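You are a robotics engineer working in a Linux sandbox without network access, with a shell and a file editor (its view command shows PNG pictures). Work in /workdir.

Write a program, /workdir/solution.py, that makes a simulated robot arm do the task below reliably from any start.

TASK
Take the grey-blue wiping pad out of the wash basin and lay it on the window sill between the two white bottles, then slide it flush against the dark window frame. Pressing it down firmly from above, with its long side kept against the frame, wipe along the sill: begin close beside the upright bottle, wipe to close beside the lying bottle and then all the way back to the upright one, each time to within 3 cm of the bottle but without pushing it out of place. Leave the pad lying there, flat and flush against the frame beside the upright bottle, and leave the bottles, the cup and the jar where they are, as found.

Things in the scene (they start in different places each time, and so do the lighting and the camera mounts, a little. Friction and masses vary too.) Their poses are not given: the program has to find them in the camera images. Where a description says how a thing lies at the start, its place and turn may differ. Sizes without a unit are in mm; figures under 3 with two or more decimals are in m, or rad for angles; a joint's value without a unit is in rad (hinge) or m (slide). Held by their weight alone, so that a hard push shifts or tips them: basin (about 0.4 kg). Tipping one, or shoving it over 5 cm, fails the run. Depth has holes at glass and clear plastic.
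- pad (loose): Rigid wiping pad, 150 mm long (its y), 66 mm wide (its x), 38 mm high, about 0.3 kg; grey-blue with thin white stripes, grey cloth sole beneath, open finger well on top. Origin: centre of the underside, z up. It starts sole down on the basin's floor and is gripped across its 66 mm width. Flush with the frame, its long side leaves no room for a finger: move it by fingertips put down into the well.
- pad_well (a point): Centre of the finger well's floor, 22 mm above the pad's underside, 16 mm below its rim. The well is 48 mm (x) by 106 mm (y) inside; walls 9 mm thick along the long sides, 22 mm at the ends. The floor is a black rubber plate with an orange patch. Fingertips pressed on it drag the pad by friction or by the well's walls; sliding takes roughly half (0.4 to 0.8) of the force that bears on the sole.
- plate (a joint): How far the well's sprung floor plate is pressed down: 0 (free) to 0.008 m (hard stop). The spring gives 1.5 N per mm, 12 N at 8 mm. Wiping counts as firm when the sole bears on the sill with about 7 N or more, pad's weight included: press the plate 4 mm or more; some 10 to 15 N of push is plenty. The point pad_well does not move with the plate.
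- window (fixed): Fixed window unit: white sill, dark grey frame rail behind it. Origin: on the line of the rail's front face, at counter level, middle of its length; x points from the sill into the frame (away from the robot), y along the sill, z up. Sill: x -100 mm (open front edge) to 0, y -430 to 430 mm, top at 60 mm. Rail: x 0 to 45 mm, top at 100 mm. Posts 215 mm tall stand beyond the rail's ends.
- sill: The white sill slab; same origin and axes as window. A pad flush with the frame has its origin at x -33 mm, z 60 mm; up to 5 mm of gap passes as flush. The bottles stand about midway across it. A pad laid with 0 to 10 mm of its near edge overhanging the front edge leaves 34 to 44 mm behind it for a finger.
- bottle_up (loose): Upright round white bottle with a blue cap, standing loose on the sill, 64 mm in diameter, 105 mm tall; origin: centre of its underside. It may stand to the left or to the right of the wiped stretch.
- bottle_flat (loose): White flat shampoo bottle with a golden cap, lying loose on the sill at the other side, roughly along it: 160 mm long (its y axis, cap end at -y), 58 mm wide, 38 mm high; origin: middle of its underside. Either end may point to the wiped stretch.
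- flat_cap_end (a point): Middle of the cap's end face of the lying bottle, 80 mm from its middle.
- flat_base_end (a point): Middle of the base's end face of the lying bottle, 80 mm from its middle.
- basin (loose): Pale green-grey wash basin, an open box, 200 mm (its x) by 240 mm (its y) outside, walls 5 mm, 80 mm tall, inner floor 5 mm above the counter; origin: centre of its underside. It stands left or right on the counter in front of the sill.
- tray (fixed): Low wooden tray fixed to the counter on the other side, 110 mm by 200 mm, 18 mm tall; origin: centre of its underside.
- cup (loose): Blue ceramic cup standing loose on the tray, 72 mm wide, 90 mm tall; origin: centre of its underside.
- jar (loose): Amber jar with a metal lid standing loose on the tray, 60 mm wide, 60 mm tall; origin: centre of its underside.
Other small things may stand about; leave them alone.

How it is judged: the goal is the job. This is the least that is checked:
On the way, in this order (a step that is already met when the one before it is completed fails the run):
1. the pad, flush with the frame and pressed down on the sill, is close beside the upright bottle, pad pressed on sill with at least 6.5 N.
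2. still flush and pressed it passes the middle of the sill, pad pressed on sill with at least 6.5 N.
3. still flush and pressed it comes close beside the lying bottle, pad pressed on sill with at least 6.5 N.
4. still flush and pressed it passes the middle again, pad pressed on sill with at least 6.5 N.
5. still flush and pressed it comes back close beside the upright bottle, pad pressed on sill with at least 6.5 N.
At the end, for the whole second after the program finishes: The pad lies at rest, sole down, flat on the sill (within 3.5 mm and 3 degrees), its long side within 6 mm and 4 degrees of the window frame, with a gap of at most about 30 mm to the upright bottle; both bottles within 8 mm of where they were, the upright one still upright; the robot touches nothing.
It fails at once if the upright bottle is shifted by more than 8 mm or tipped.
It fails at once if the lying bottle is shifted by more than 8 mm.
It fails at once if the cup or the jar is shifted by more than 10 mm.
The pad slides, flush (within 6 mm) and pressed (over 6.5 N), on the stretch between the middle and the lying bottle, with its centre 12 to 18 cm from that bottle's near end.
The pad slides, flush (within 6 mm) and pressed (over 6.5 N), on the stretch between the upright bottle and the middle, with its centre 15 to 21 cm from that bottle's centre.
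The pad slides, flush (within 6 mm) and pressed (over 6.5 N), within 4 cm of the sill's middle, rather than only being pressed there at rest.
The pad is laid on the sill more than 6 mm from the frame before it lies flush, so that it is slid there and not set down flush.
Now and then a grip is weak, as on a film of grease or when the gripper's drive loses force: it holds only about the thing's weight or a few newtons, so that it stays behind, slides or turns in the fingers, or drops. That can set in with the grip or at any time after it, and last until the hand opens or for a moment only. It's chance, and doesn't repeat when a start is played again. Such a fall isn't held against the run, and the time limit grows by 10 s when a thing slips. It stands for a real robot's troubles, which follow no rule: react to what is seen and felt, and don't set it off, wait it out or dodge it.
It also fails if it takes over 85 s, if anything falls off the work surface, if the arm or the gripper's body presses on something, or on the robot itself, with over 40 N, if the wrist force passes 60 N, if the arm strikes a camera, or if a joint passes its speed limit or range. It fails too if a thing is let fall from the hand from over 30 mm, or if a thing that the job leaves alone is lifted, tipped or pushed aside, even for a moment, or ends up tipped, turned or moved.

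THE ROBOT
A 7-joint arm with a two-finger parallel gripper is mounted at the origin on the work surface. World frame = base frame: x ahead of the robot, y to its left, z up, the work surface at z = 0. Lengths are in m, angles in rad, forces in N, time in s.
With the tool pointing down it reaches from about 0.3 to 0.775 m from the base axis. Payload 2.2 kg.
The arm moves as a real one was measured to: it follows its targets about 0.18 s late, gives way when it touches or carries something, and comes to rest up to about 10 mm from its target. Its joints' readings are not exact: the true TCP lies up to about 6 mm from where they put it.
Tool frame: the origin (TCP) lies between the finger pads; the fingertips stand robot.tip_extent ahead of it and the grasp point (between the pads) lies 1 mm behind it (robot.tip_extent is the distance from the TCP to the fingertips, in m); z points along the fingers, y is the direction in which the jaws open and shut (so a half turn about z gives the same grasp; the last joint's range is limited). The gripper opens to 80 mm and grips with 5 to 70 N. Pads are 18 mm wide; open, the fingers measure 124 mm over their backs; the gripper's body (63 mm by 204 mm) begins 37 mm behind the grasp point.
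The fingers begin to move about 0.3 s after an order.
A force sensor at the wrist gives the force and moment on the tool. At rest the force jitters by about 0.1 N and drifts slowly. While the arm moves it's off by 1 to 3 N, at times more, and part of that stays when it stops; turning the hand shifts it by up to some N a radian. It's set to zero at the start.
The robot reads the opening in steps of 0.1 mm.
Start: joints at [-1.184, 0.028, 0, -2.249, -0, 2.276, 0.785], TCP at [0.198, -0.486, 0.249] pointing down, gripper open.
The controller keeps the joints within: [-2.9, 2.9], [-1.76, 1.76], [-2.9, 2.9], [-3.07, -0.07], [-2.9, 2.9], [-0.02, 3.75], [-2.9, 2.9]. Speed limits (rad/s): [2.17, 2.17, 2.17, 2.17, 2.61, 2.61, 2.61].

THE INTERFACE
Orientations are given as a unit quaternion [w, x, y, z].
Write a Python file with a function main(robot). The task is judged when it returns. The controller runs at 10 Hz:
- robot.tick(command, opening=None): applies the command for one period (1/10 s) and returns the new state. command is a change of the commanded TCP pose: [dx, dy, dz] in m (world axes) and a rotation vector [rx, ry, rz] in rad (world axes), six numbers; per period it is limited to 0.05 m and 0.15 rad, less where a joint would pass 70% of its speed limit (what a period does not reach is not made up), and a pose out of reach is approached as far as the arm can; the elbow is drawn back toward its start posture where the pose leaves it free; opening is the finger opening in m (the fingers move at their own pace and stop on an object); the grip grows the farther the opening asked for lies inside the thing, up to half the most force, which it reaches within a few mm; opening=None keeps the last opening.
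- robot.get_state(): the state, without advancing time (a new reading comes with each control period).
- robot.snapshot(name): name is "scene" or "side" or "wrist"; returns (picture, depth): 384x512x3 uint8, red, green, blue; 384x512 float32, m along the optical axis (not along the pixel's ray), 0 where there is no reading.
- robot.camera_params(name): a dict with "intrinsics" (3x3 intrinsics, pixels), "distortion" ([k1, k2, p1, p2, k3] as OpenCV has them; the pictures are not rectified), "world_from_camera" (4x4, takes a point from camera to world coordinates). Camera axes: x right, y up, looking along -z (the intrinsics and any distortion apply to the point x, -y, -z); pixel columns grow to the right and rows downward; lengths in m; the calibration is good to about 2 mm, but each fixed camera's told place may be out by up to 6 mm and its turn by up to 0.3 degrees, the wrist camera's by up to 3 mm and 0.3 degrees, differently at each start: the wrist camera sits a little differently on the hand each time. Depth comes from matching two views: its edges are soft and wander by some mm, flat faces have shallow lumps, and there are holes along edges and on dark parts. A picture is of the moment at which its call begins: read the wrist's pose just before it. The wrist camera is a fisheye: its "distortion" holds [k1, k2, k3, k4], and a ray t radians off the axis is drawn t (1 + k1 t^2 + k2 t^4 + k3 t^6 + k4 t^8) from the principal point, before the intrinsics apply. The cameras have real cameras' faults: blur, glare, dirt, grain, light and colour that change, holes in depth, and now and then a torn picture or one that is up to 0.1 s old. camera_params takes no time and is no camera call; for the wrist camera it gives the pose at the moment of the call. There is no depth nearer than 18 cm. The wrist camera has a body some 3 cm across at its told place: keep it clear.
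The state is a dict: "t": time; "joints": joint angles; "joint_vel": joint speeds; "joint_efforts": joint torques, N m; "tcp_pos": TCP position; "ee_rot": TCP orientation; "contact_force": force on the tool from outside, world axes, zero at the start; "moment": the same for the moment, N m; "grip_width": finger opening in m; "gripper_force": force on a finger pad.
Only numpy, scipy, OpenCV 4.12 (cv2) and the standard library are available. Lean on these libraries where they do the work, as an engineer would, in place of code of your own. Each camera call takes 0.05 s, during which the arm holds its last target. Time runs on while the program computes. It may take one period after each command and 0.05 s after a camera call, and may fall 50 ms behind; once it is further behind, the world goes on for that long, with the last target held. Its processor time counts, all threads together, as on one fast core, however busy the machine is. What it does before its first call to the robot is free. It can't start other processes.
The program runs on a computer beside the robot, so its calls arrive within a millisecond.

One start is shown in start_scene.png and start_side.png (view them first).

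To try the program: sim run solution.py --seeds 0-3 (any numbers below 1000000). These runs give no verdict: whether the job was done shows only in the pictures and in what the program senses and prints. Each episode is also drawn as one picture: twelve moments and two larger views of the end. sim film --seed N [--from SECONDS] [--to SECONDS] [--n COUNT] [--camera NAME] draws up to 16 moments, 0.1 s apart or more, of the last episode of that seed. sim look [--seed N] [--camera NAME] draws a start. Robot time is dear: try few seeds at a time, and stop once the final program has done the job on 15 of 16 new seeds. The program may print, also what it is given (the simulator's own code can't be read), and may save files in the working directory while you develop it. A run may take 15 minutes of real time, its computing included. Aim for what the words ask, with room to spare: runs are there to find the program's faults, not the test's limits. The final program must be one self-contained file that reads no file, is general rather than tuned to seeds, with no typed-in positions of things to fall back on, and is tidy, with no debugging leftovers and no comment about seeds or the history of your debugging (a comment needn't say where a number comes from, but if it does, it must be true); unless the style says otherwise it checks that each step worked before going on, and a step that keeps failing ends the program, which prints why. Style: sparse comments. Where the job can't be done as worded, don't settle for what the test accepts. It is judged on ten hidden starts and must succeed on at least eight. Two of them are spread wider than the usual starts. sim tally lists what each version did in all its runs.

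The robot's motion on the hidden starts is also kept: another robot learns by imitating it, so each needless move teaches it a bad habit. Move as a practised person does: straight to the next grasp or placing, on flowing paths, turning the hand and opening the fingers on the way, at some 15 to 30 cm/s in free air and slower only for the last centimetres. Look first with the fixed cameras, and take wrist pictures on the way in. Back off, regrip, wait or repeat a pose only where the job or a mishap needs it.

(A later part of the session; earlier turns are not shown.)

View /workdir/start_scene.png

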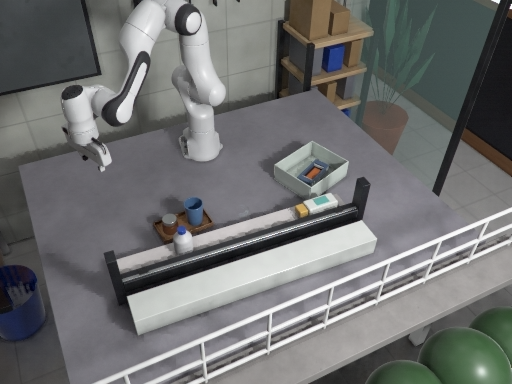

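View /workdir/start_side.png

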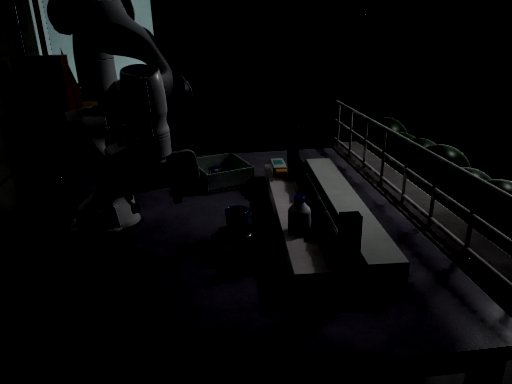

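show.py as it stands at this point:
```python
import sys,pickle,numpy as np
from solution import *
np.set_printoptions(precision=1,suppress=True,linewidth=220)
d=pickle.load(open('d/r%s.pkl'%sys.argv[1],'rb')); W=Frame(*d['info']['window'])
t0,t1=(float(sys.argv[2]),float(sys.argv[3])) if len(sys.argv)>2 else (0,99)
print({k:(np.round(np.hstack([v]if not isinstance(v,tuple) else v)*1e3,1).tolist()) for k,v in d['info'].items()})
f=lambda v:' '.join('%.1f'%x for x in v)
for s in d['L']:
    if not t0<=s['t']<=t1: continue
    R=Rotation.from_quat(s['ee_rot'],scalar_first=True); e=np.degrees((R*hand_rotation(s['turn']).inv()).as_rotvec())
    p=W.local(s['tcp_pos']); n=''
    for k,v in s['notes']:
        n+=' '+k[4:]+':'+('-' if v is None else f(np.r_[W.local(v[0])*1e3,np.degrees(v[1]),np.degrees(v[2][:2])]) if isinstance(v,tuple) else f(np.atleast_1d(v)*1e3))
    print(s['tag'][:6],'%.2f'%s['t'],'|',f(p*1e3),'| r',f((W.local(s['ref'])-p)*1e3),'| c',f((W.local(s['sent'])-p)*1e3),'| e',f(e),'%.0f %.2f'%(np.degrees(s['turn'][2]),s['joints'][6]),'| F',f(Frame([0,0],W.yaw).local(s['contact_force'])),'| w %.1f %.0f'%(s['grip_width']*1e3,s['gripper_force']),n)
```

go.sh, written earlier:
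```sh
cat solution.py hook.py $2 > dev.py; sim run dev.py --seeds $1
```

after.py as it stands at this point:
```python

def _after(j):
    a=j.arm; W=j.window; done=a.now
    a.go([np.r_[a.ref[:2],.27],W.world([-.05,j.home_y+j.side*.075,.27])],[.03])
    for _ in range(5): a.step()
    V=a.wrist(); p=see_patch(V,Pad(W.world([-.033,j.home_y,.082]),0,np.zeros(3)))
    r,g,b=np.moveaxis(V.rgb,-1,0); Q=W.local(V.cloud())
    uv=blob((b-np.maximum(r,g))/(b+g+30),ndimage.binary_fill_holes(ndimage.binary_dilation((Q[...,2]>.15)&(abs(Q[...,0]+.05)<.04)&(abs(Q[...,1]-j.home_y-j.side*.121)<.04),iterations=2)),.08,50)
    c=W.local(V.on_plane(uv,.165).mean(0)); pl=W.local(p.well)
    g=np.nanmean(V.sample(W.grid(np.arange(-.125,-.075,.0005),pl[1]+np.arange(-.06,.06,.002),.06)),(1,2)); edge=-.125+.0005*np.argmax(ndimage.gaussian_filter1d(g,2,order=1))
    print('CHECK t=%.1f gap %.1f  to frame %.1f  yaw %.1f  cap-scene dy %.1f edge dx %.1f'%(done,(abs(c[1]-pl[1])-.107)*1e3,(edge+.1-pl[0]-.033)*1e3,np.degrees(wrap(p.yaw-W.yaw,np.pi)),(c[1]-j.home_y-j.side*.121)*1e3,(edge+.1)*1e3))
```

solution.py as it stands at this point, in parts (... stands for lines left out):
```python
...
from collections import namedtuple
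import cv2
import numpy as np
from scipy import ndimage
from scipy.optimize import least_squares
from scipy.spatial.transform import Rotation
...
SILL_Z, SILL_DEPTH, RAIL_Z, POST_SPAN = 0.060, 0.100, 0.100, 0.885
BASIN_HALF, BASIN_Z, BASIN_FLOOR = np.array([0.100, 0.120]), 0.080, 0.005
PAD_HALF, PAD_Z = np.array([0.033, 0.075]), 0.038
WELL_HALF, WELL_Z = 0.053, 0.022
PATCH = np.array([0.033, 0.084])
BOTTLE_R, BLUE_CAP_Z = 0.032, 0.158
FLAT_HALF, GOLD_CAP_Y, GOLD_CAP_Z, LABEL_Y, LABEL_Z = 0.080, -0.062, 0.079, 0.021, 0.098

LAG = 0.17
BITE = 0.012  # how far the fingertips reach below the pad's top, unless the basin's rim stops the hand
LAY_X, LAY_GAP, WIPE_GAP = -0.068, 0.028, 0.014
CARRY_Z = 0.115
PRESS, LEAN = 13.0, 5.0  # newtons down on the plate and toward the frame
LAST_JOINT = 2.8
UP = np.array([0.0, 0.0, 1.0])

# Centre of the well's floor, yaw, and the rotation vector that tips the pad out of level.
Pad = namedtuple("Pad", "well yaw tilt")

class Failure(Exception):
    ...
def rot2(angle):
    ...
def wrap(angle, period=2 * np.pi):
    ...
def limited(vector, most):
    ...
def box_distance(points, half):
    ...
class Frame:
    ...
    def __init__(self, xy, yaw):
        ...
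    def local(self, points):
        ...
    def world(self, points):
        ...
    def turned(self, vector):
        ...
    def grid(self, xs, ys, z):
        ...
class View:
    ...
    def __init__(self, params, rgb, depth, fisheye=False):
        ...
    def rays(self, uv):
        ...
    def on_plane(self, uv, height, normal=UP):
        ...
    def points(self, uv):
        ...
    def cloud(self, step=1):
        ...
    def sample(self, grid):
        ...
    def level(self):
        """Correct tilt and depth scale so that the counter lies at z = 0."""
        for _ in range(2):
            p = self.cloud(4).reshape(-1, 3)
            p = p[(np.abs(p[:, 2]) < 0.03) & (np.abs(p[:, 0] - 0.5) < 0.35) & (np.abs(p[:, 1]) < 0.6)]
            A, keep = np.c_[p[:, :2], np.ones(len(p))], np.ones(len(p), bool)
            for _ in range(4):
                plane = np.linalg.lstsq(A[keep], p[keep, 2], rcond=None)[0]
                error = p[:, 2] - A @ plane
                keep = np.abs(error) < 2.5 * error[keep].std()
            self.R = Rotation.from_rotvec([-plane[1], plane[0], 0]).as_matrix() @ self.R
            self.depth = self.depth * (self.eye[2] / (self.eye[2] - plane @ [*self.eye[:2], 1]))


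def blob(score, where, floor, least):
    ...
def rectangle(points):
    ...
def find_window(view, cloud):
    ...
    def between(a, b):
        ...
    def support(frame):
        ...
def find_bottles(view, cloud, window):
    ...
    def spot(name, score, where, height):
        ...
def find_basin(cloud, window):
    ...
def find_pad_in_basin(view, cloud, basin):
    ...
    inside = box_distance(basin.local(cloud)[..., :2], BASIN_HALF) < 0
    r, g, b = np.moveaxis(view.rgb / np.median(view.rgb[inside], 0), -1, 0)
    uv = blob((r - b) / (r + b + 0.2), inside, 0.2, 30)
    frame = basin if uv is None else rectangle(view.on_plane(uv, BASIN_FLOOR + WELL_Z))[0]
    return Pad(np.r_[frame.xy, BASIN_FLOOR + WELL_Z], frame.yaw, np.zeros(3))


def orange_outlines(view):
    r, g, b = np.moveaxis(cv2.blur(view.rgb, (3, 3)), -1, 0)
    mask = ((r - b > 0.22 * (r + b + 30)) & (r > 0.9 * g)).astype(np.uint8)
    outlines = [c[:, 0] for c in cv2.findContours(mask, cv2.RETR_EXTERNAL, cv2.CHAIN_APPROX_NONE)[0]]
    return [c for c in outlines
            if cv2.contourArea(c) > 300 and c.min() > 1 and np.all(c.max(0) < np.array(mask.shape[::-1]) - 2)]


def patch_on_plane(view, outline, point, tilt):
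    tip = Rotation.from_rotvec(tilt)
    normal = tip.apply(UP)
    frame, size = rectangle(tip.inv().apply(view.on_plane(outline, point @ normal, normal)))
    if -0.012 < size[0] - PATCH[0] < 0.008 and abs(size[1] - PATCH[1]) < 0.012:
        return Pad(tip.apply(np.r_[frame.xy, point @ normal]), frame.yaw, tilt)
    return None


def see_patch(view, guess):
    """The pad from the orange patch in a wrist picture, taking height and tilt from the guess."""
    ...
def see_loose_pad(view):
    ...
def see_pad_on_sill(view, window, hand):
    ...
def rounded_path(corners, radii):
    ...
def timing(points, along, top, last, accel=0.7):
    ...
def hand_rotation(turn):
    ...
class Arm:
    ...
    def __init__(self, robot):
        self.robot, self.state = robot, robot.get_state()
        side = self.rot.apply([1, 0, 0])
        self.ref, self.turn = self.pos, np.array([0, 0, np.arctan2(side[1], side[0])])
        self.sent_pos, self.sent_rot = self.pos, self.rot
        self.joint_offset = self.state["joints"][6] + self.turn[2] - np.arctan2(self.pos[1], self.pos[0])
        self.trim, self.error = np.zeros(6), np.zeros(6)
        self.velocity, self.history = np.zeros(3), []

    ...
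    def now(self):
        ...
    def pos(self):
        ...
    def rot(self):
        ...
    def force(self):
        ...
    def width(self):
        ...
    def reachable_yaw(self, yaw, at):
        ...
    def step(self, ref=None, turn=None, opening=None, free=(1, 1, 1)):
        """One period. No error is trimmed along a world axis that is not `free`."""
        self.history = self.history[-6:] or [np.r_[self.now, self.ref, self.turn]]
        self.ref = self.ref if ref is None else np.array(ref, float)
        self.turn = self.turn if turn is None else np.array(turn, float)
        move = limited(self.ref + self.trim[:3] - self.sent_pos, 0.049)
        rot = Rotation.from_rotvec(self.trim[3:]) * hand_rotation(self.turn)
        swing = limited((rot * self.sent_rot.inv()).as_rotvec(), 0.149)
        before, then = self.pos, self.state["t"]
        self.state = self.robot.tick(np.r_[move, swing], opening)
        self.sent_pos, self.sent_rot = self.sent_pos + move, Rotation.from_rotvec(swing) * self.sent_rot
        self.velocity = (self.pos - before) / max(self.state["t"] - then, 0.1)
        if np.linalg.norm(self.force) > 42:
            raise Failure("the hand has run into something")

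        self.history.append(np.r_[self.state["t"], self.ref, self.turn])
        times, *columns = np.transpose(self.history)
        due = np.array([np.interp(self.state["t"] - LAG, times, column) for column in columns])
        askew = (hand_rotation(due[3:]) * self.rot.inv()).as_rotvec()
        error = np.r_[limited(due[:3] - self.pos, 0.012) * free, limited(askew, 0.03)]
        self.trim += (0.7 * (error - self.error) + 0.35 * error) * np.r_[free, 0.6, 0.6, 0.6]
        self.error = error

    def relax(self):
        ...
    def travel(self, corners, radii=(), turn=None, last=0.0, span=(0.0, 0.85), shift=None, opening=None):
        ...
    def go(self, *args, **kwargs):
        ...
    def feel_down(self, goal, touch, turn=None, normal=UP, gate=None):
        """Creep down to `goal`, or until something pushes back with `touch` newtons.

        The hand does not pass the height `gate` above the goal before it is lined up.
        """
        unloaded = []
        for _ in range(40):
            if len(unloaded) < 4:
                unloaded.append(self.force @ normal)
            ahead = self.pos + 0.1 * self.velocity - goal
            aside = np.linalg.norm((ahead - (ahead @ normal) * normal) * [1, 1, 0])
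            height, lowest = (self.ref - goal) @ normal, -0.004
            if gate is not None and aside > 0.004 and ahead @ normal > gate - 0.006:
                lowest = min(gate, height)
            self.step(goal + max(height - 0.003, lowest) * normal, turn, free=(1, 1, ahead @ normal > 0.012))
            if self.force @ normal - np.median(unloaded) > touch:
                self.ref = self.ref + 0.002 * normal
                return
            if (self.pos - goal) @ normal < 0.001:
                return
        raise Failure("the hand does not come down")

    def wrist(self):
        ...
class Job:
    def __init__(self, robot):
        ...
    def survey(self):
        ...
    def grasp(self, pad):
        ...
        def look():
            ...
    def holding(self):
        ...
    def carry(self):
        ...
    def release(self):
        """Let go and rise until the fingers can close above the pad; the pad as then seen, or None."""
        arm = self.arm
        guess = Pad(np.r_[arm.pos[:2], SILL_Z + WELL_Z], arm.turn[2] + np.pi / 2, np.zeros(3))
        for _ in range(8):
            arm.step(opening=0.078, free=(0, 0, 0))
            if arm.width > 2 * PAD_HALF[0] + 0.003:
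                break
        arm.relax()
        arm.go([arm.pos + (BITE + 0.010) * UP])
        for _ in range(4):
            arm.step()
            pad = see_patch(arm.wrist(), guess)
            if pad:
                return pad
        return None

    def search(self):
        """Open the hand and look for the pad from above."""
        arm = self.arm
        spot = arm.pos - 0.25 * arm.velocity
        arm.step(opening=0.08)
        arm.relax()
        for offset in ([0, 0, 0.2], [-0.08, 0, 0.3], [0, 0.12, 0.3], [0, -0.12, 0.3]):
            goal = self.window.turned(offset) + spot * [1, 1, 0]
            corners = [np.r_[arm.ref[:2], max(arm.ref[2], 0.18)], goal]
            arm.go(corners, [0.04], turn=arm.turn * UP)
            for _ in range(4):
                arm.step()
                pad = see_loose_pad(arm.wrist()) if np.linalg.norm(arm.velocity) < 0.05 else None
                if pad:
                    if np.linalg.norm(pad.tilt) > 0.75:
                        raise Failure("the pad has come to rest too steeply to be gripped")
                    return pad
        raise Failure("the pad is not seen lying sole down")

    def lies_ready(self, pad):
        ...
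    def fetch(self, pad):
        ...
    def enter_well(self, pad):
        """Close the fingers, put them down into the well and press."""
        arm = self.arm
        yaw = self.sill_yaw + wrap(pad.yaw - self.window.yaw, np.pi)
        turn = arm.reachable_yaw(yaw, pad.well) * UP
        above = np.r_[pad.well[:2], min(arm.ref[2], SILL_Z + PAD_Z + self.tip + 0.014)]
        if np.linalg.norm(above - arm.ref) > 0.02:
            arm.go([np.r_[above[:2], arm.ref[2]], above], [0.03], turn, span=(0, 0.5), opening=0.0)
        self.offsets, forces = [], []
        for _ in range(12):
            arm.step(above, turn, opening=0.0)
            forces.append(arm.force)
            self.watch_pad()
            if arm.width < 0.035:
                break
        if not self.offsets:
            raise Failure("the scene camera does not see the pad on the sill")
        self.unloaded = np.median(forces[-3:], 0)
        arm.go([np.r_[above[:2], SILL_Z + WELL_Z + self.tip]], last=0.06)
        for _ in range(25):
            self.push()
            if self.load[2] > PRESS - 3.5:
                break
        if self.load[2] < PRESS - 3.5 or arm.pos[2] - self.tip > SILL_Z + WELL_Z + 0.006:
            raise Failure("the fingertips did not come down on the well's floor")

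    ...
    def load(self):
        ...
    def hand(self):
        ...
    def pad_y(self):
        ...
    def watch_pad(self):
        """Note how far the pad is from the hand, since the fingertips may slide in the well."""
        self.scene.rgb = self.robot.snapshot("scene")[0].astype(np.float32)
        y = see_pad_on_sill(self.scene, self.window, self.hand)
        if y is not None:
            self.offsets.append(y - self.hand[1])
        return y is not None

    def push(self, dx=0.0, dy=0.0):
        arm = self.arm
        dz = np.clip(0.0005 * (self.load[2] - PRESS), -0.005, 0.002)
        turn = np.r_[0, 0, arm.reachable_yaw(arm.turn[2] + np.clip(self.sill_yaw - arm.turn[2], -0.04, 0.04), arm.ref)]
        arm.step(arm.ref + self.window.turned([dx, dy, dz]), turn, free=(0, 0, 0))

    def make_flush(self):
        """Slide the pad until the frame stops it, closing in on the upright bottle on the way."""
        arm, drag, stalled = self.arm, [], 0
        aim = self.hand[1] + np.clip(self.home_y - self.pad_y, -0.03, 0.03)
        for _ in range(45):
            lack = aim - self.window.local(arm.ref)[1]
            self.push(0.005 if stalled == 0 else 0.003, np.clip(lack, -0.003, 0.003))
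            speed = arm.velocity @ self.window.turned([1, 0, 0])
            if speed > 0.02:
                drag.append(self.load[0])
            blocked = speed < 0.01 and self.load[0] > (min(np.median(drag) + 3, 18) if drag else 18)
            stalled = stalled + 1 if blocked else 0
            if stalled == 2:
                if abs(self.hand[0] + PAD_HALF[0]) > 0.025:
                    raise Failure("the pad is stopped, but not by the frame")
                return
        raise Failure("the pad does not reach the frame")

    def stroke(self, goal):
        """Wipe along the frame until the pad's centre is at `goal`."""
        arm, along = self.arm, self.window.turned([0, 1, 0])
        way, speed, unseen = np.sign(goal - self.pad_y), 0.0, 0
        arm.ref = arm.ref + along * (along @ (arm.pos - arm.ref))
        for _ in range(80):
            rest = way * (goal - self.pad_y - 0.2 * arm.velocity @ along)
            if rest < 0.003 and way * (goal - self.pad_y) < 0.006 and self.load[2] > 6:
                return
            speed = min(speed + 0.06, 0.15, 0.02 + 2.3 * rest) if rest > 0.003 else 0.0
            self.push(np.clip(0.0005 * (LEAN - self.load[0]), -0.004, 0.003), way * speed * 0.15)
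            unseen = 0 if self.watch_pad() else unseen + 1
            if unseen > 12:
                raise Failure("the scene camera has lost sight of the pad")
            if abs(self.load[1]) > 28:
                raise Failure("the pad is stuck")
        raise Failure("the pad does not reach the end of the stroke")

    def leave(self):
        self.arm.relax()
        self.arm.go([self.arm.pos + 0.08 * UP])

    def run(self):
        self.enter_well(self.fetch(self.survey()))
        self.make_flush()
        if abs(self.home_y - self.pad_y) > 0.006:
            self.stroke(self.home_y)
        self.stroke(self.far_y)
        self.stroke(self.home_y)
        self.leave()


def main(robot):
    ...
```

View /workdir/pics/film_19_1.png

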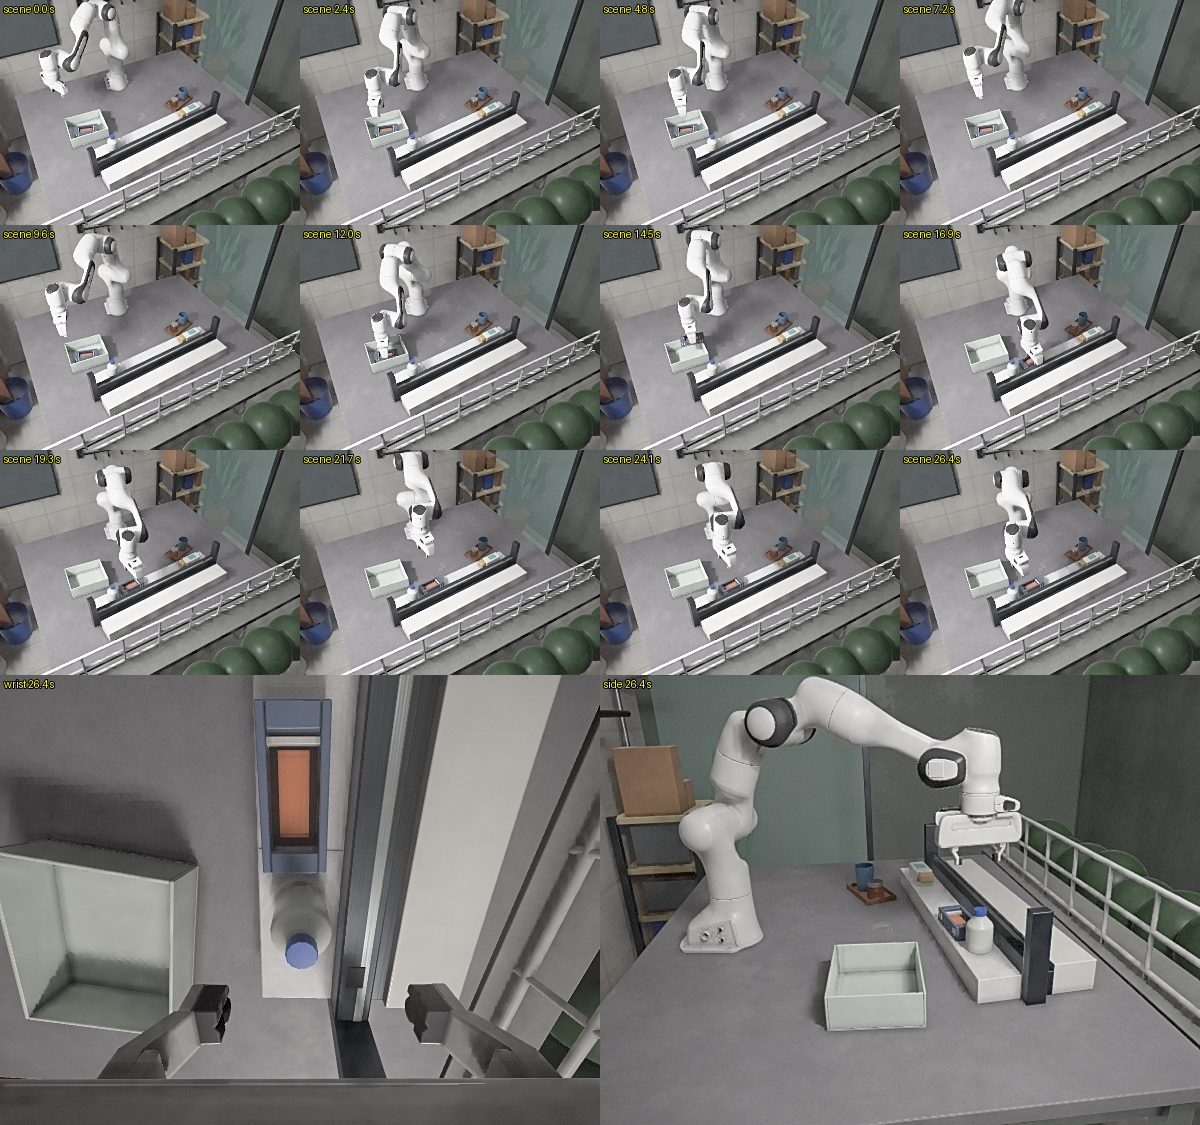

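```bash
cd /workdir; python3 show.py 5803 12.5 20.4 | cut -c1-190; cat > t7.py <<'E'
import sys,pickle
from solution import *
ims=[]
for nm in sys.argv[1:]:
    d=pickle.load(open('d/r%s.pkl'%nm,'rb')); S=[p for p in d['P'] if p[0]=='wrist']
    for p in ([S[i] for i in (2,6,30,-1)] if len(S)>40 else [S[2],S[6],S[-2],S[-1]]):
        V=View(p[2],cv2.imdecode(p[3],1),None,True); im=V.rgb[...,::-1].astype(np.uint8).copy()
        for o in orange_outlines(V): cv2.polylines(im,[o],True,(0,255,0))
        ims.append(im)
cv2.imwrite('a.png',np.vstack([np.hstack(ims[i:i+4]) for i in range(0,len(ims),4)]))
E
python3 t7.py 2265 8780 5803
```

View /workdir/a.png

```text
{'tip': [8.0], 'window': [676.9, -42.9, -30.1], 'side': [-1000.0], 'home_y': [-149.8], 'far_y': [111.2], 'sill_yaw': [1540.7], 'hang': [38.6], 'unloaded': [842.2, -5523.2, -108.5]}
enter_ 12.57 | -62.7 -132.7 101.2 | r 1.0 -0.9 -16.2 | c 3.4 -3.7 -25.8 | e 0.1 0.0 0.7 88 -1.08 | F 0.9 -5.6 0.4 | w 0.5 0 
enter_ 12.68 | -63.4 -132.9 89.5 | r 1.7 -0.6 -9.5 | c 4.1 -3.5 -19.1 | e 0.1 0.1 0.4 88 -1.07 | F 1.6 -4.9 3.5 | w 0.5 2 
enter_ 12.78 | -62.9 -133.0 84.6 | r 1.2 -0.6 -9.3 | c 3.6 -3.5 -18.9 | e -0.0 -0.1 0.2 88 -1.07 | F -1.7 -4.8 12.0 | w 0.5 6 
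make_f 12.88 | -62.0 -133.2 85.4 | r 5.3 -3.3 -10.5 | c 7.7 -6.2 -20.1 | e -0.1 -0.3 0.2 88 -1.07 | F -1.8 -4.3 10.0 | w 0.5 5 
make_f 12.97 | -61.4 -133.6 85.8 | r 9.7 -6.0 -12.4 | c 12.1 -8.9 -22.0 | e -0.0 -0.4 0.1 88 -1.07 | F -2.2 -4.1 9.3 | w 0.5 5 
make_f 13.07 | -58.7 -135.0 86.2 | r 12.0 -7.6 -14.5 | c 14.4 -10.4 -24.2 | e -0.1 -0.6 0.0 88 -1.07 | F -1.7 -4.0 9.2 | w 0.5 5 
make_f 13.18 | -54.5 -137.3 85.5 | r 12.8 -8.2 -15.7 | c 15.2 -11.1 -25.3 | e -0.2 -0.8 -0.0 88 -1.07 | F -2.1 -3.7 9.5 | w 0.5 5 
make_f 13.28 | -49.9 -140.0 84.7 | r 13.2 -7.8 -16.6 | c 15.6 -10.6 -26.2 | e -0.2 -0.8 -0.1 88 -1.07 | F -2.3 -4.0 10.6 | w 0.5 6 
make_f 13.38 | -44.8 -142.6 84.5 | r 13.1 -5.1 -17.6 | c 15.5 -8.0 -27.2 | e -0.1 -0.6 -0.1 88 -1.07 | F -2.3 -3.8 11.5 | w 0.5 6 
make_f 13.47 | -39.7 -144.7 84.5 | r 13.0 -3.1 -18.3 | c 15.4 -6.0 -27.9 | e -0.1 -0.5 -0.1 88 -1.07 | F -2.6 -4.3 13.2 | w 0.5 6 
make_f 13.57 | -35.3 -146.0 84.5 | r 13.6 -1.8 -18.2 | c 16.0 -4.7 -27.8 | e -0.1 -0.2 -0.1 88 -1.07 | F -4.9 -4.5 13.1 | w 0.5 6 
make_f 13.68 | -33.7 -146.4 84.7 | r 17.0 -1.3 -18.2 | c 19.4 -4.2 -27.8 | e 0.1 0.4 -0.0 88 -1.07 | F -8.2 -4.5 12.0 | w 0.5 6 
make_f 13.78 | -33.4 -146.5 84.7 | r 21.7 -1.2 -18.7 | c 24.1 -4.1 -28.3 | e 0.2 1.1 0.0 88 -1.06 | F -12.4 -3.6 16.2 | w 0.5 8 
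make_f 13.88 | -33.1 -146.6 84.8 | r 24.4 -1.1 -17.1 | c 26.8 -4.0 -26.7 | e 0.3 1.7 0.1 88 -1.06 | F -12.9 -4.0 15.0 | w 0.5 8 
stroke 13.97 | -30.7 -146.8 84.8 | r 18.0 9.2 -16.0 | c 20.4 6.3 -25.6 | e 0.3 1.5 0.1 88 -1.06 | F -12.6 -5.0 16.3 | w 0.5 8  pad_on_sill:-146.8
stroke 14.12 | -30.2 -146.5 84.8 | r 13.5 26.8 -14.3 | c 15.9 23.9 -23.9 | e 0.1 1.6 -0.1 88 -1.05 | F -12.2 -8.7 14.8 | w 0.5 7  pad_on_sill:-147.5
stroke 14.28 | -29.0 -145.2 84.6 | r 8.3 48.0 -13.2 | c 10.7 45.1 -22.8 | e -0.3 1.2 -0.5 88 -1.04 | F -14.8 -13.7 17.5 | w 0.5 11  pad_on_sill:-146.2
stroke 14.43 | -29.0 -134.9 84.6 | r 4.3 60.3 -11.1 | c 6.7 57.4 -20.8 | e -0.6 0.8 -0.7 88 -1.02 | F -12.6 -14.3 17.2 | w 0.5 9  pad_on_sill:-136.9
stroke 14.57 | -28.8 -109.8 84.6 | r 0.1 57.7 -9.1 | c 2.5 54.8 -18.7 | e -0.3 0.4 -0.4 88 -0.99 | F -10.5 -13.0 16.0 | w 0.5 8  pad_on_sill:-110.8
stroke 14.72 | -28.7 -80.2 84.5 | r -3.2 50.5 -7.6 | c -0.8 47.6 -17.2 | e -0.1 0.0 0.1 88 -0.95 | F -7.7 -9.7 14.6 | w 0.5 7  pad_on_sill:-82.2
stroke 14.88 | -28.7 -52.5 84.5 | r -5.1 45.4 -6.7 | c -2.7 42.5 -16.3 | e 0.1 -0.3 0.2 88 -0.91 | F -6.2 -10.5 12.0 | w 0.5 6  pad_on_sill:-55.5
stroke 15.03 | -28.6 -27.5 84.5 | r -6.4 42.9 -7.1 | c -4.0 40.0 -16.7 | e 0.1 -0.5 0.2 88 -0.87 | F -4.1 -8.9 11.8 | w 0.5 6  pad_on_sill:-30.5
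stroke 15.18 | -28.4 -3.8 84.5 | r -6.5 41.7 -7.6 | c -4.1 38.8 -17.2 | e 0.1 -0.5 0.1 88 -0.83 | F -4.7 -9.9 11.9 | w 0.5 6  pad_on_sill:-7.8
stroke 15.32 | -28.3 19.2 84.5 | r -7.1 41.2 -8.1 | c -4.7 38.3 -17.7 | e 0.0 -0.5 0.1 88 -0.79 | F -3.6 -10.2 11.1 | w 0.5 6  pad_on_sill:14.2
stroke 15.47 | -28.3 42.4 84.6 | r -6.9 40.4 -9.2 | c -4.5 37.5 -18.8 | e 0.1 -0.6 0.1 88 -0.76 | F -2.4 -9.0 11.1 | w 0.5 6  pad_on_sill:38.4
stroke 15.62 | -28.4 66.4 85.1 | r -5.9 33.8 -10.5 | c -3.5 31.0 -20.1 | e 0.2 -0.9 0.1 88 -0.72 | F 0.6 -8.9 9.9 | w 0.5 5  pad_on_sill:62.4
stroke 15.78 | -29.9 87.0 85.2 | r -2.2 22.1 -12.1 | c 0.2 19.2 -21.7 | e 0.2 -0.9 0.2 88 -0.69 | F 1.6 -7.9 9.7 | w 0.5 5  pad_on_sill:83.0
stroke 15.93 | -30.4 99.2 85.8 | r 1.1 9.8 -14.4 | c 3.5 6.9 -24.0 | e 0.2 -1.0 0.2 88 -0.67 | F 0.1 -7.6 9.6 | w 0.5 5  pad_on_sill:94.2
stroke 16.07 | -29.8 102.1 85.0 | r 2.6 6.9 -15.2 | c 5.0 4.0 -24.8 | e 0.2 -1.0 0.1 88 -0.66 | F -1.2 -7.2 10.7 | w 0.5 5  pad_on_sill:98.1
stroke 16.23 | -29.4 102.3 84.6 | r 3.6 12.9 -15.9 | c 6.0 10.1 -25.5 | e 0.1 -0.7 0.0 88 -0.66 | F -1.7 -7.7 11.0 | w 0.5 6  pad_on_sill:97.3
stroke 16.38 | -27.8 104.3 84.4 | r 3.1 18.6 -16.6 | c 5.5 15.7 -26.2 | e 0.1 -0.5 -0.1 88 -0.66 | F -4.7 -11.1 17.1 | w 0.5 9  pad_on_sill:99.3
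stroke 16.52 | -27.8 107.6 84.5 | r 2.7 21.5 -14.7 | c 5.1 18.6 -24.3 | e 0.0 -0.2 -0.2 88 -0.65 | F -3.3 -10.2 12.7 | w 0.5 6  pad_on_sill:102.6
stroke 16.68 | -27.7 114.0 84.5 | r 3.0 19.5 -14.8 | c 5.4 16.6 -24.4 | e 0.0 -0.1 -0.2 88 -0.64 | F -3.0 -9.8 11.8 | w 0.5 6  pad_on_sill:108.0
stroke 16.82 | -27.7 119.8 84.5 | r 3.4 -14.8 -15.4 | c 5.8 -17.6 -25.0 | e 0.0 -0.1 -0.1 88 -0.63 | F -3.5 -8.3 12.6 | w 0.5 6  pad_on_sill:113.8
stroke 16.98 | -27.5 118.0 84.4 | r 3.6 -31.0 -15.5 | c 6.0 -33.8 -25.1 | e 0.0 -0.1 -0.2 88 -0.63 | F -6.3 0.5 15.2 | w 0.5 7  pad_on_sill:114.0
stroke 17.12 | -27.4 109.9 84.4 | r 2.3 -45.4 -14.3 | c 4.7 -48.3 -23.9 | e -0.0 0.2 -0.8 88 -0.64 | F -9.5 1.3 17.8 | w 0.5 9  pad_on_sill:104.9
stroke 17.27 | -27.4 92.3 84.5 | r -0.5 -50.3 -12.4 | c 1.9 -53.2 -22.0 | e -0.0 0.7 -1.0 88 -0.66 | F -11.7 1.8 18.6 | w 0.5 10  pad_on_sill:88.3
stroke 17.43 | -27.6 67.8 84.6 | r -4.1 -48.2 -10.4 | c -1.7 -51.1 -20.0 | e -0.0 1.0 -0.9 88 -0.70 | F -9.0 0.7 15.7 | w 0.5 9  pad_on_sill:63.8
stroke 17.57 | -27.9 40.0 84.6 | r -6.4 -43.0 -9.0 | c -4.0 -45.8 -18.6 | e -0.1 0.8 -0.8 88 -0.74 | F -7.6 -1.0 14.1 | w 0.5 8  pad_on_sill:36.0
stroke 17.73 | -28.1 13.6 84.5 | r -7.9 -39.1 -8.4 | c -5.5 -42.0 -18.0 | e -0.2 0.4 -0.7 88 -0.78 | F -4.5 -1.2 12.2 | w 0.5 7  pad_on_sill:9.6
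stroke 17.88 | -28.4 -10.6 84.5 | r -7.9 -37.4 -8.7 | c -5.5 -40.3 -18.3 | e -0.3 -0.0 -0.6 88 -0.82 | F -3.0 -2.3 11.0 | w 0.5 6  pad_on_sill:-13.6
stroke 18.02 | -28.7 -34.3 85.0 | r -7.0 -36.2 -10.2 | c -4.6 -39.1 -19.8 | e -0.4 -0.3 -0.4 88 -0.86 | F 0.8 -1.1 11.8 | w 0.5 5  pad_on_sill:-38.3
stroke 18.18 | -30.0 -58.3 85.6 | r -3.4 -34.7 -11.2 | c -1.0 -37.6 -20.8 | e -0.6 -0.6 -0.4 88 -0.90 | F 1.0 -2.3 10.9 | w 0.5 5  pad_on_sill:-62.3
stroke 18.32 | -31.6 -81.4 86.5 | r 0.7 -33.8 -13.2 | c 3.1 -36.7 -22.8 | e -0.7 -0.8 -0.3 88 -0.93 | F -0.2 -2.3 8.7 | w 0.5 4  pad_on_sill:-83.4
stroke 18.48 | -31.2 -103.6 86.0 | r 2.2 -26.1 -14.8 | c 4.6 -29.0 -24.4 | e -0.8 -0.8 -0.2 88 -0.97 | F 1.7 -4.1 9.3 | w 0.5 5  pad_on_sill:-106.6
stroke 18.62 | -29.6 -121.3 85.3 | r 3.4 -16.1 -15.8 | c 5.8 -19.0 -25.4 | e -0.8 -0.7 -0.1 88 -0.99 | F -0.8 -2.9 10.6 | w 0.5 5  pad_on_sill:-122.3
stroke 18.77 | -29.3 -130.8 84.6 | r 4.7 -6.6 -16.3 | c 7.1 -9.5 -25.9 | e -0.6 -0.0 -0.0 88 -1.01 | F -2.0 -2.4 11.6 | w 0.5 6  pad_on_sill:-131.8
stroke 18.93 | -29.2 -132.3 84.6 | r 5.6 -9.9 -16.9 | c 8.0 -12.8 -26.5 | e -0.5 0.5 0.2 88 -1.02 | F -4.9 -1.3 13.4 | w 0.5 7  pad_on_sill:-134.3
stroke 19.07 | -29.2 -133.0 84.6 | r 5.2 -17.2 -16.7 | c 7.6 -20.0 -26.3 | e -0.4 0.6 0.3 88 -1.02 | F -5.7 0.0 13.5 | w 0.5 7  pad_on_sill:-134.0
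stroke 19.23 | -29.3 -138.2 84.6 | r 4.4 -20.1 -16.3 | c 6.8 -23.0 -25.9 | e -0.3 0.5 0.3 88 -1.03 | F -4.1 -0.7 12.7 | w 0.5 7  pad_on_sill:-139.2
stroke 19.38 | -29.4 -147.5 84.6 | r 4.5 -15.1 -16.4 | c 6.9 -17.9 -26.0 | e -0.3 0.3 0.1 88 -1.04 | F -3.0 -1.1 12.4 | w 0.5 6  pad_on_sill:-149.5
leave 19.52 | -29.4 -154.9 84.8 | r 0.0 7.4 3.4 | c 2.4 4.5 -6.2 | e -0.3 0.2 0.0 88 -1.05 | F -2.1 -3.2 10.3 | w 0.5 6 
leave 19.62 | -29.2 -155.1 86.5 | r -0.2 7.6 12.2 | c 2.3 12.5 2.4 | e -0.3 0.2 -0.0 88 -1.05 | F -4.6 -5.6 8.1 | w 0.5 4 
leave 19.73 | -28.9 -154.7 90.6 | r -0.5 7.2 25.5 | c 1.8 14.9 15.0 | e -0.2 0.2 0.0 88 -1.05 | F -1.3 -7.5 2.9 | w 0.5 1 
leave 19.82 | -26.7 -150.7 96.3 | r -2.7 3.2 37.8 | c -0.8 13.1 28.6 | e -0.1 -0.1 0.3 88 -1.05 | F 1.2 -5.7 -0.8 | w 0.5 0 
leave 19.93 | -24.5 -144.7 106.4 | r -4.8 -2.8 41.6 | c -5.4 5.4 39.9 | e 0.0 -0.2 0.8 88 -1.05 | F 1.5 -5.2 -1.3 | w 0.5 0 
leave 20.02 | -23.6 -141.6 123.3 | r -5.8 -5.9 34.4 | c -8.3 -2.2 39.2 | e 0.0 -0.2 1.1 88 -1.05 | F 1.0 -5.0 0.2 | w 0.5 0 
leave 20.12 | -24.1 -142.1 144.1 | r -5.3 -5.5 18.8 | c -9.6 -4.6 26.7 | e 0.0 -0.2 1.0 88 -1.05 | F 0.3 -6.2 0.4 | w 0.5 0 
leave 20.23 | -25.4 -144.1 162.5 | r -4.0 -3.4 2.1 | c -11.0 -5.4 9.9 | e -0.0 -0.3 0.9 88 -1.05 | F 0.6 -5.3 0.6 | w 0.5 0 
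 20.32 | -27.0 -147.1 173.5 | r -2.4 -0.4 -5.3 | c -9.9 -2.1 -5.7 | e -0.1 -0.3 0.6 88 -1.05 | F 1.5 -5.8 1.4 | w 0.5 0
```

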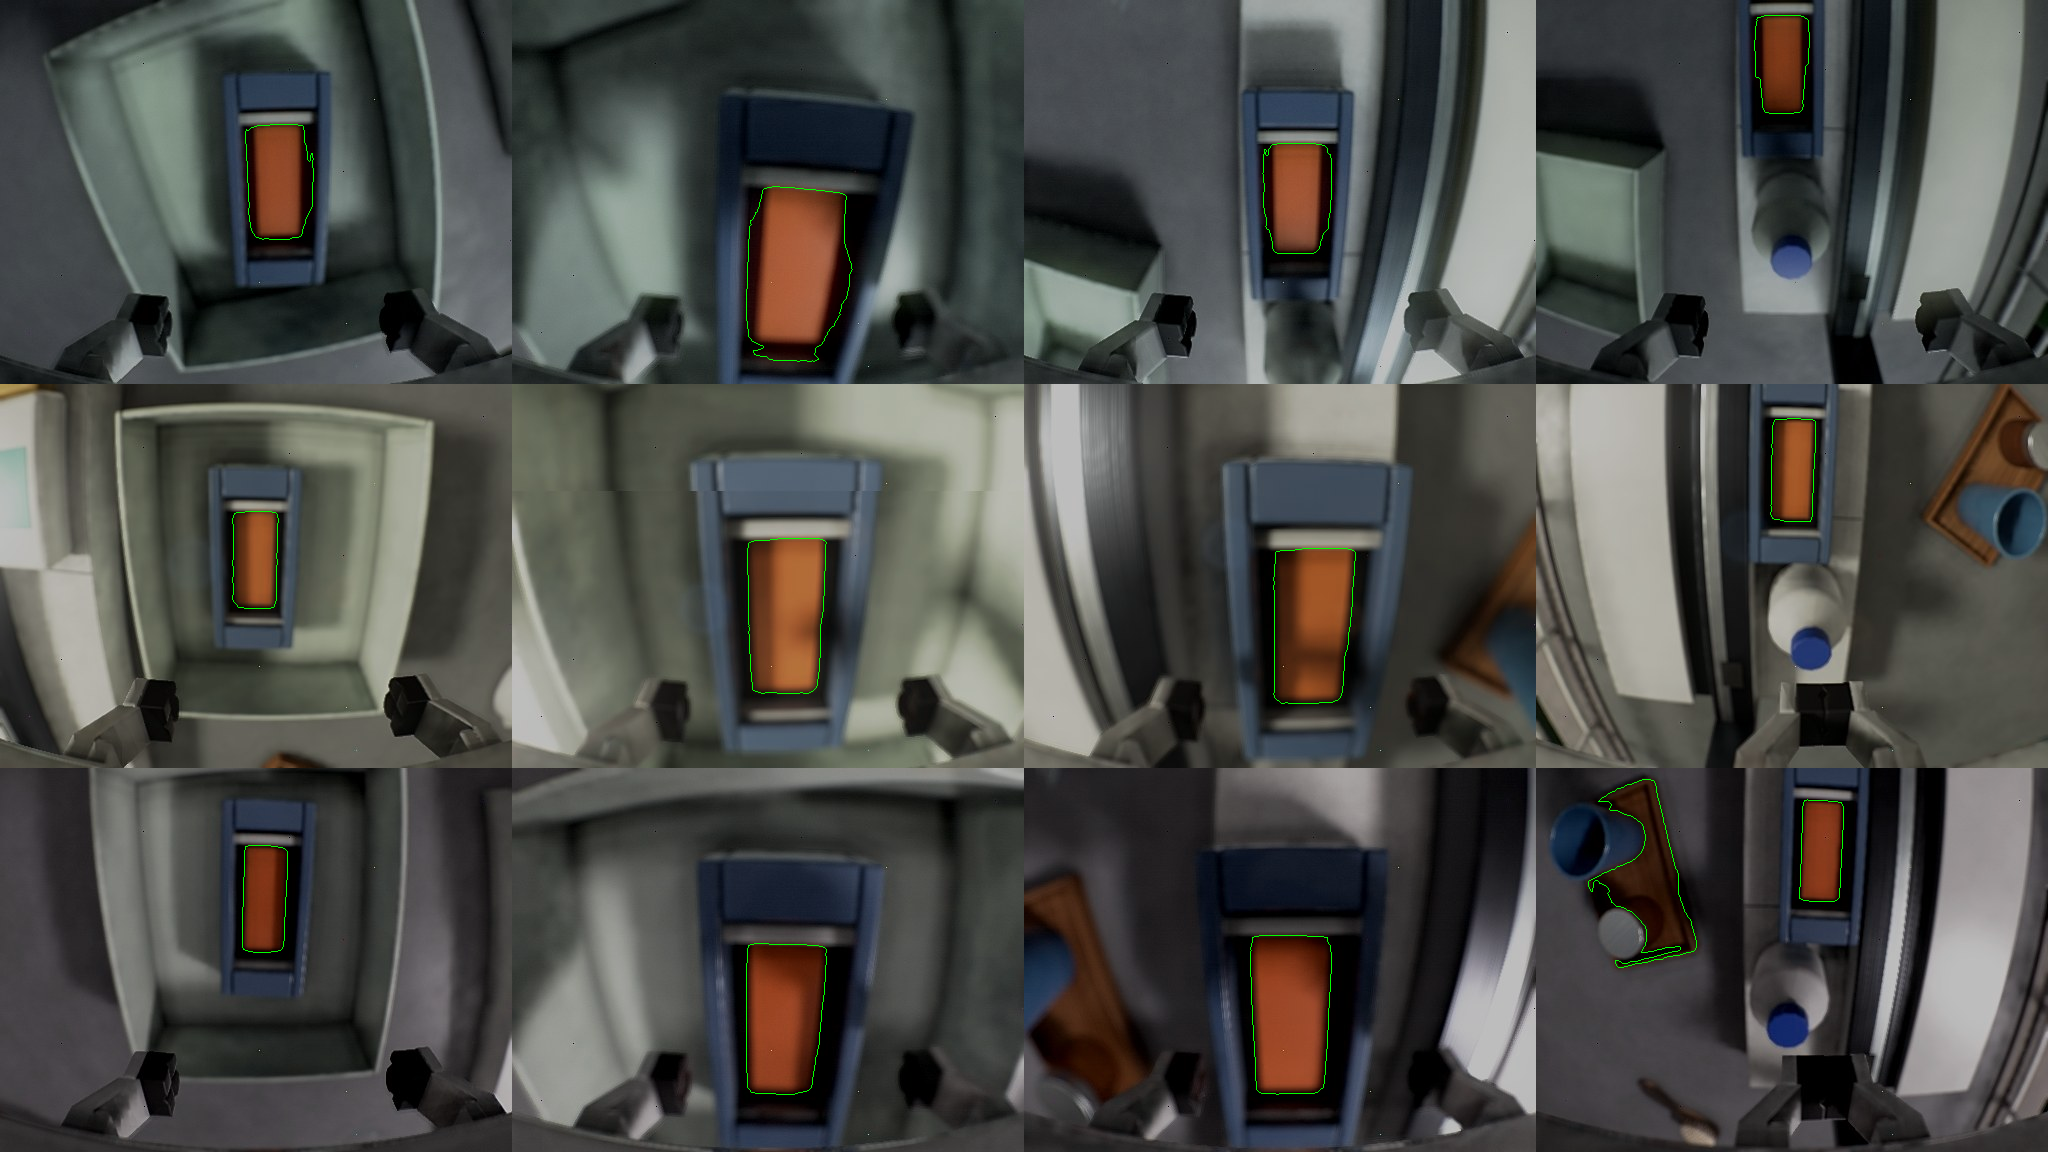

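```bash
cd /workdir; cat > idn.py <<'E'
import pickle,glob,numpy as np
from scipy.optimize import least_squares
segs=[]
for f in glob.glob('d/e*.pkl'):
    L=pickle.load(open(f,'rb'))['log']; segs.append((np.array([l[3]['t'] for l in L]),np.array([l[1] for l in L]),np.array([l[3]['tcp_pos'] for l in L])))
L=pickle.load(open('d/r2265.pkl','rb'))['L']; L=[l for l in L if l['t']<12]
segs.append((np.array([l['t'] for l in L]),np.array([l['sent'] for l in L]),np.array([l['tcp_pos'] for l in L])))
def sim(p,t,u,x0):
    w,z,d,fr=p; h=.005; T=np.arange(t[0]-.1,t[-1]+h,h)
    tt=np.c_[t-.1,t-1e-6].ravel(); uu=np.stack([np.r_[u[:1],u[:-1]],u],1).reshape(-1,3)
    U=np.stack([np.interp(T-d,tt,c) for c in uu.T],1); x=x0.copy(); v=np.zeros(3); X=[]
    for k in U:
        v=v+h*(w*w*(k-x)-2*z*w*v); v=np.sign(v)*np.maximum(abs(v)-h*w*w*fr,0); x=x+h*v; X.append(x)
    X=np.array(X); return np.stack([np.interp(t,T,c) for c in X.T],1)
r=least_squares(lambda p:np.concatenate([(sim(p,t,u,y[0])-y).ravel() for t,u,y in segs]),[10,.7,.02,.003],x_scale=[1,.1,.01,.001],diff_step=1e-2)
print(r.x,r.fun.reshape(-1,3).std(0))
E
python3 idn.py
cat > t8.py <<'E'
import sys,pickle
from solution import *
ims=[]
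for nm in sys.argv[1:]:
    d=pickle.load(open('d/r%s.pkl'%nm,'rb')); p=[p for p in d['P'] if p[0]=='wrist'][-1]; W=Frame(*d['info']['window'])
    V=View(p[2],cv2.imdecode(p[3],1),None,True)
    im=np.nan_to_num(V.sample(W.grid(np.arange(-.12,.05,.0004),d['info']['home_y']+d['info']['side']*.04+np.arange(-.13,.13,.0004),.099)))[...,::-1].astype(np.uint8).copy()
    im=cv2.convertScaleAbs(im,alpha=1.6); im[300,::5]=(0,0,255); im[135,::5]=(0,0,255); ims.append(im)
cv2.imwrite('a.png',np.hstack(ims))
E
python3 t8.py 8780 8003 5803
```

View /workdir/a.png

```text
[1.21995531e+01 7.65852412e-01 6.15735014e-02 1.17033124e-03] [0.00599898 0.00458582 0.00292142]
```

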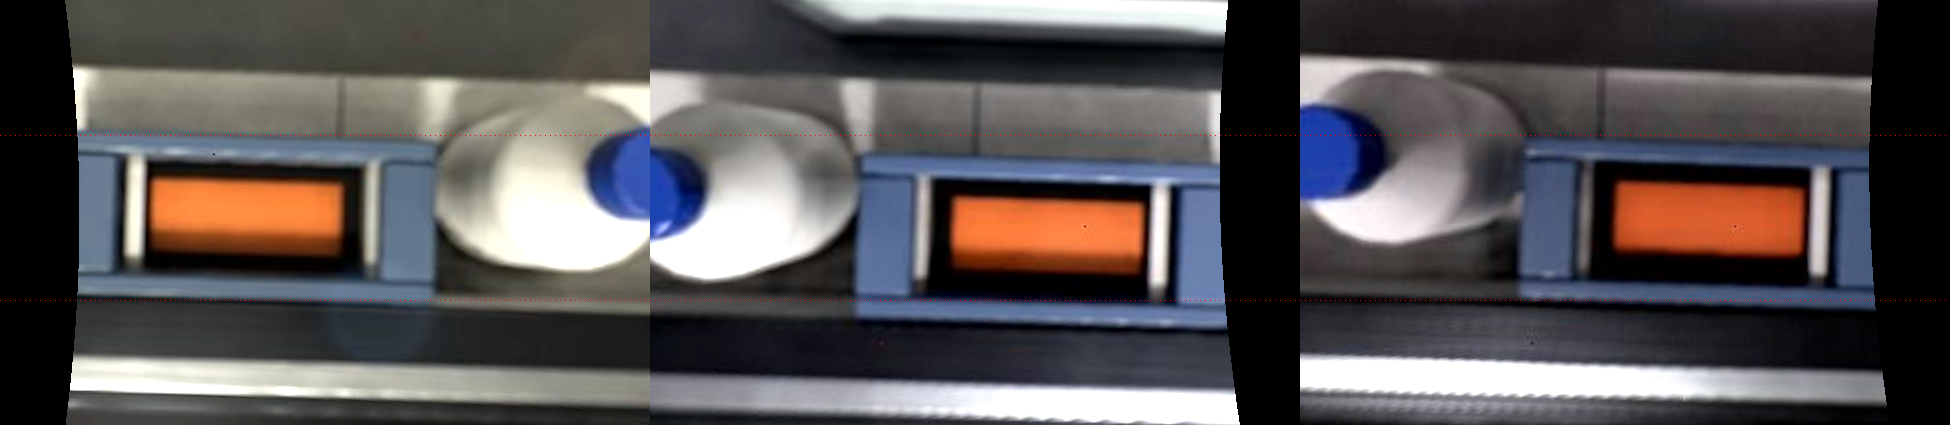

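```bash
cd /workdir; cat > ed.py <<'E'
def edit(pairs,f='solution.py'):
    s=open(f).read()
    for p in pairs:
        if len(p)==2:
            assert s.count(p[0])==1,(s.count(p[0]),p[0]); s=s.replace(*p)
        else:
            a=s.index(p[0]); b=s.index(p[1],a); s=s[:a]+p[2]+s[b:]
    open(f,'w').write(s)
E
python3 - <<'E'
from ed import edit
edit([
("LAG = 0.17\n","LAGS = np.array([0.09, 0.13, 0.17, 0.22, 0.29])  # the arm is about at the mean of its targets this long ago\n"),
("PRESS, LEAN = 13.0, 5.0","PRESS, LEAN = 13.0, 6.0"),
("def orange_outlines","def patch_on_plane",'''def orange_outlines(view):
    r, g, b = np.moveaxis(cv2.blur(view.rgb, (3, 3)), -1, 0)
    orange = (r - b > 0.2 * (r + b + 30)) & (r > 0.9 * g)
    _, labels, stats, _ = cv2.connectedComponentsWithStats(orange.astype(np.uint8))
    for i in 1 + np.flatnonzero(stats[1:, cv2.CC_STAT_AREA] > 300):
        part = labels == i
        part &= r - b > 0.35 * np.percentile((r - b)[part], 75)  # leaves out the glare around it
        outlines = cv2.findContours(part.astype(np.uint8), cv2.RETR_EXTERNAL, cv2.CHAIN_APPROX_NONE)[0]
        outline = max(outlines, key=cv2.contourArea)[:, 0]
        if outline.min() > 1 and np.all(outline.max(0) < np.array(part.shape[::-1]) - 2):
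            yield outline


'''),
("        self.trim, self.error = np.zeros(6), np.zeros(6)\n        self.velocity, self.history = np.zeros(3), []\n","        self.trim, self.velocity, self.history = np.zeros(6), np.zeros(3), []\n"),
("        self.history = self.history[-6:] or [np.r_[self.now, self.ref, self.turn]]\n",
 "        self.history = self.history[-10:] or [np.r_[self.now, self.ref, self.turn, self.trim]]\n        self.history.append(np.r_[self.now + 1e-4, self.history[-1][1:]])\n"),
("        self.history.append(np.r_[self.state[\"t\"]","    def relax",'''        self.history.append(np.r_[self.state["t"], self.ref, self.turn, self.trim])
        times, *columns = np.transpose(self.history)
        due = np.array([np.interp(self.state["t"] - LAGS, times, column).mean() for column in columns])
        error = np.r_[limited(due[:3] - self.pos, 0.015), (hand_rotation(due[3:6]) * self.rot.inv()).as_rotvec()]
        self.trim += 0.5 * (due[6:] + error - self.trim) * np.r_[free, 0.7, 0.7, 0.7]

'''),
("            aside = np.linalg.norm((ahead - (ahead @ normal) * normal) * [1, 1, 0])\n","            aside = np.abs(self.rot.inv().apply(ahead)[:2])\n"),
("aside > 0.004 and","np.any(aside > [0.010, 0.0035]) and"),
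("accel=0.7","accel=0.65"),
("        arm.go([arm.pos + (BITE + 0.010) * UP])\n","        for _ in range(4):\n            arm.step()\n            pad = see_patch",'''        start = arm.pos
        arm.go([start + (BITE + 0.010) * UP])
'''),
("            arm.step()\n            pad = see_patch(arm.wrist(), guess)","            arm.step(opening=0.0 if arm.pos[2] > start[2] + 0.008 else None)\n            pad = see_patch(arm.wrist(), guess)"),
("    def push(self, dx=0.0, dy=0.0):","    def push(self, dx=0.0, dy=0.0, gain=0.0003):"),
("np.clip(0.0005 * (self.load[2] - PRESS)","np.clip(gain * (self.load[2] - PRESS)"),
("            self.push()\n","            self.push(gain=0.0005)\n"),
("                    raise Failure(\"the pad is stopped, but not by the frame\")\n","                    raise Failure(\"the pad is stopped, but not by the frame\")\n                arm.ref = arm.ref - self.window.turned([0.0014 * max(self.load[0] - LEAN + 2, 0), 0, 0])\n"),
("    def stroke","    def leave",'''    def stroke(self, goal):
        """Wipe along the frame until the pad's centre is at `goal`."""
        arm, way = self.arm, np.sign(goal - self.pad_y)
        along = self.window.turned([0, way, 0])
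        arm.ref = arm.ref + along * (along @ (arm.pos - arm.ref) + 0.004)
        # Friction holds the soft arm back from its target; that give is measured at full speed.
        give, speed, unseen = [0.008], 0.0, 0
        for _ in range(80):
            short, lead, moving = way * (goal - self.pad_y), along @ (arm.ref - arm.pos), along @ arm.velocity
            if speed == WIPE_SPEED and abs(moving - speed) < 0.02:
                give.append(np.clip(lead - 0.2 * moving, 0.004, 0.025))
            rest = short - lead + np.median(give[-3:])
            if short < 0.008 and moving < 0.03 and self.load[2] > 6:
                return
            speed = min(speed + 0.06, WIPE_SPEED, np.sqrt(0.3 * max(rest, 0)), max(rest, 0) / 0.15)
            if moving < 0.01 and short >= 0.008:
                speed = max(speed, 0.025)
            self.push(np.clip(0.00025 * (LEAN - self.load[0]), -0.002, 0.002), way * speed * 0.15)
            unseen = 0 if self.watch_pad() else unseen + 1
            if unseen > 12:
                raise Failure("the scene camera has lost sight of the pad")
            if abs(self.load[1]) > 28:
                raise Failure("the pad is stuck")
        raise Failure("the pad does not reach the end of the stroke")

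'''),
("CARRY_Z = 0.115","CARRY_Z, WIPE_SPEED = 0.115, 0.15"),
("if abs(self.home_y - self.pad_y) > 0.006:","if self.side * (self.home_y - self.pad_y) > 0.008:"),
])
edit([("V.on_plane(uv,.165)","V.on_plane(uv,.159)"),("a=j.arm;","a=j.arm; print('REST',np.round([(w,np.sign(w)*(g-y)*1e3,o*1e3) for w,g,y,o in _S],1).tolist());"),
("def _after","_S=[]\n_sk=Job.stroke\ndef _stroke(j,g):\n    w=np.sign(g-j.pad_y); _sk(j,g); _S.append((w,g,j.pad_y,j.pad_y-j.hand[1]))\nJob.stroke=_stroke\ndef _after")],'after.py')
E
bash go.sh 1,4,6,7 after.py
```

```text
seed 1: ran (21.97 s, 0.17 s of it while the program computed)
  peaks (forces smoothed over 0.04 s; joint_speed as a share of its limit): {'wrist_N': 23.78, 'joint_speed': 0.48}
  printed:
    REST [[1.0, -6.0, 4.0], [-1.0, 4.1, 9.0]]
    CHECK t=18.7 gap 12.7  to frame 0.1  yaw 0.1  cap-scene dy -5.2 edge dx -3.5
    d/r2265.pkl
seed 4: ran (21.17 s, 0.17 s of it while the program computed)
  peaks (forces smoothed over 0.04 s; joint_speed as a share of its limit): {'wrist_N': 23.64, 'joint_speed': 0.6}
  printed:
    REST [[-1.0, -4.6, 1.0], [1.0, -10.2, -2.0]]
    CHECK t=17.9 gap 1.5  to frame 2.0  yaw -1.4  cap-scene dy -2.2 edge dx 12.5
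    d/r5575.pkl
seed 6: ran (24.27 s, 0.17 s of it while the program computed)
  peaks (forces smoothed over 0.04 s; joint_speed as a share of its limit): {'wrist_N': 25.4, 'joint_speed': 0.46}
  printed:
    REST [[-1.0, 1.2, -2.0], [1.0, -3.6, -3.0]]
    CHECK t=21.0 gap 12.2  to frame 0.7  yaw -0.9  cap-scene dy -0.6 edge dx 2.0
    d/r1134.pkl
seed 7: ran (21.76 s, 0.16 s of it while the program computed)
  peaks (forces smoothed over 0.04 s; joint_speed as a share of its limit): {'wrist_N': 22.97, 'joint_speed': 0.42}
  printed:
    REST [[-1.0, -4.1, -2.0], [1.0, -0.9, -2.0]]
    CHECK t=18.5 gap 15.6  to frame 1.3  yaw -1.1  cap-scene dy -1.0 edge dx 4.5
    d/r3720.pkl
seed 1 drawn, picture: /workdir/pics/film_23_1.png
seed 4 drawn, picture: /workdir/pics/film_23_4.png
seed 6 drawn, picture: /workdir/pics/film_23_6.png
seed 7 drawn, picture: /workdir/pics/film_23_7.png
4 run
```

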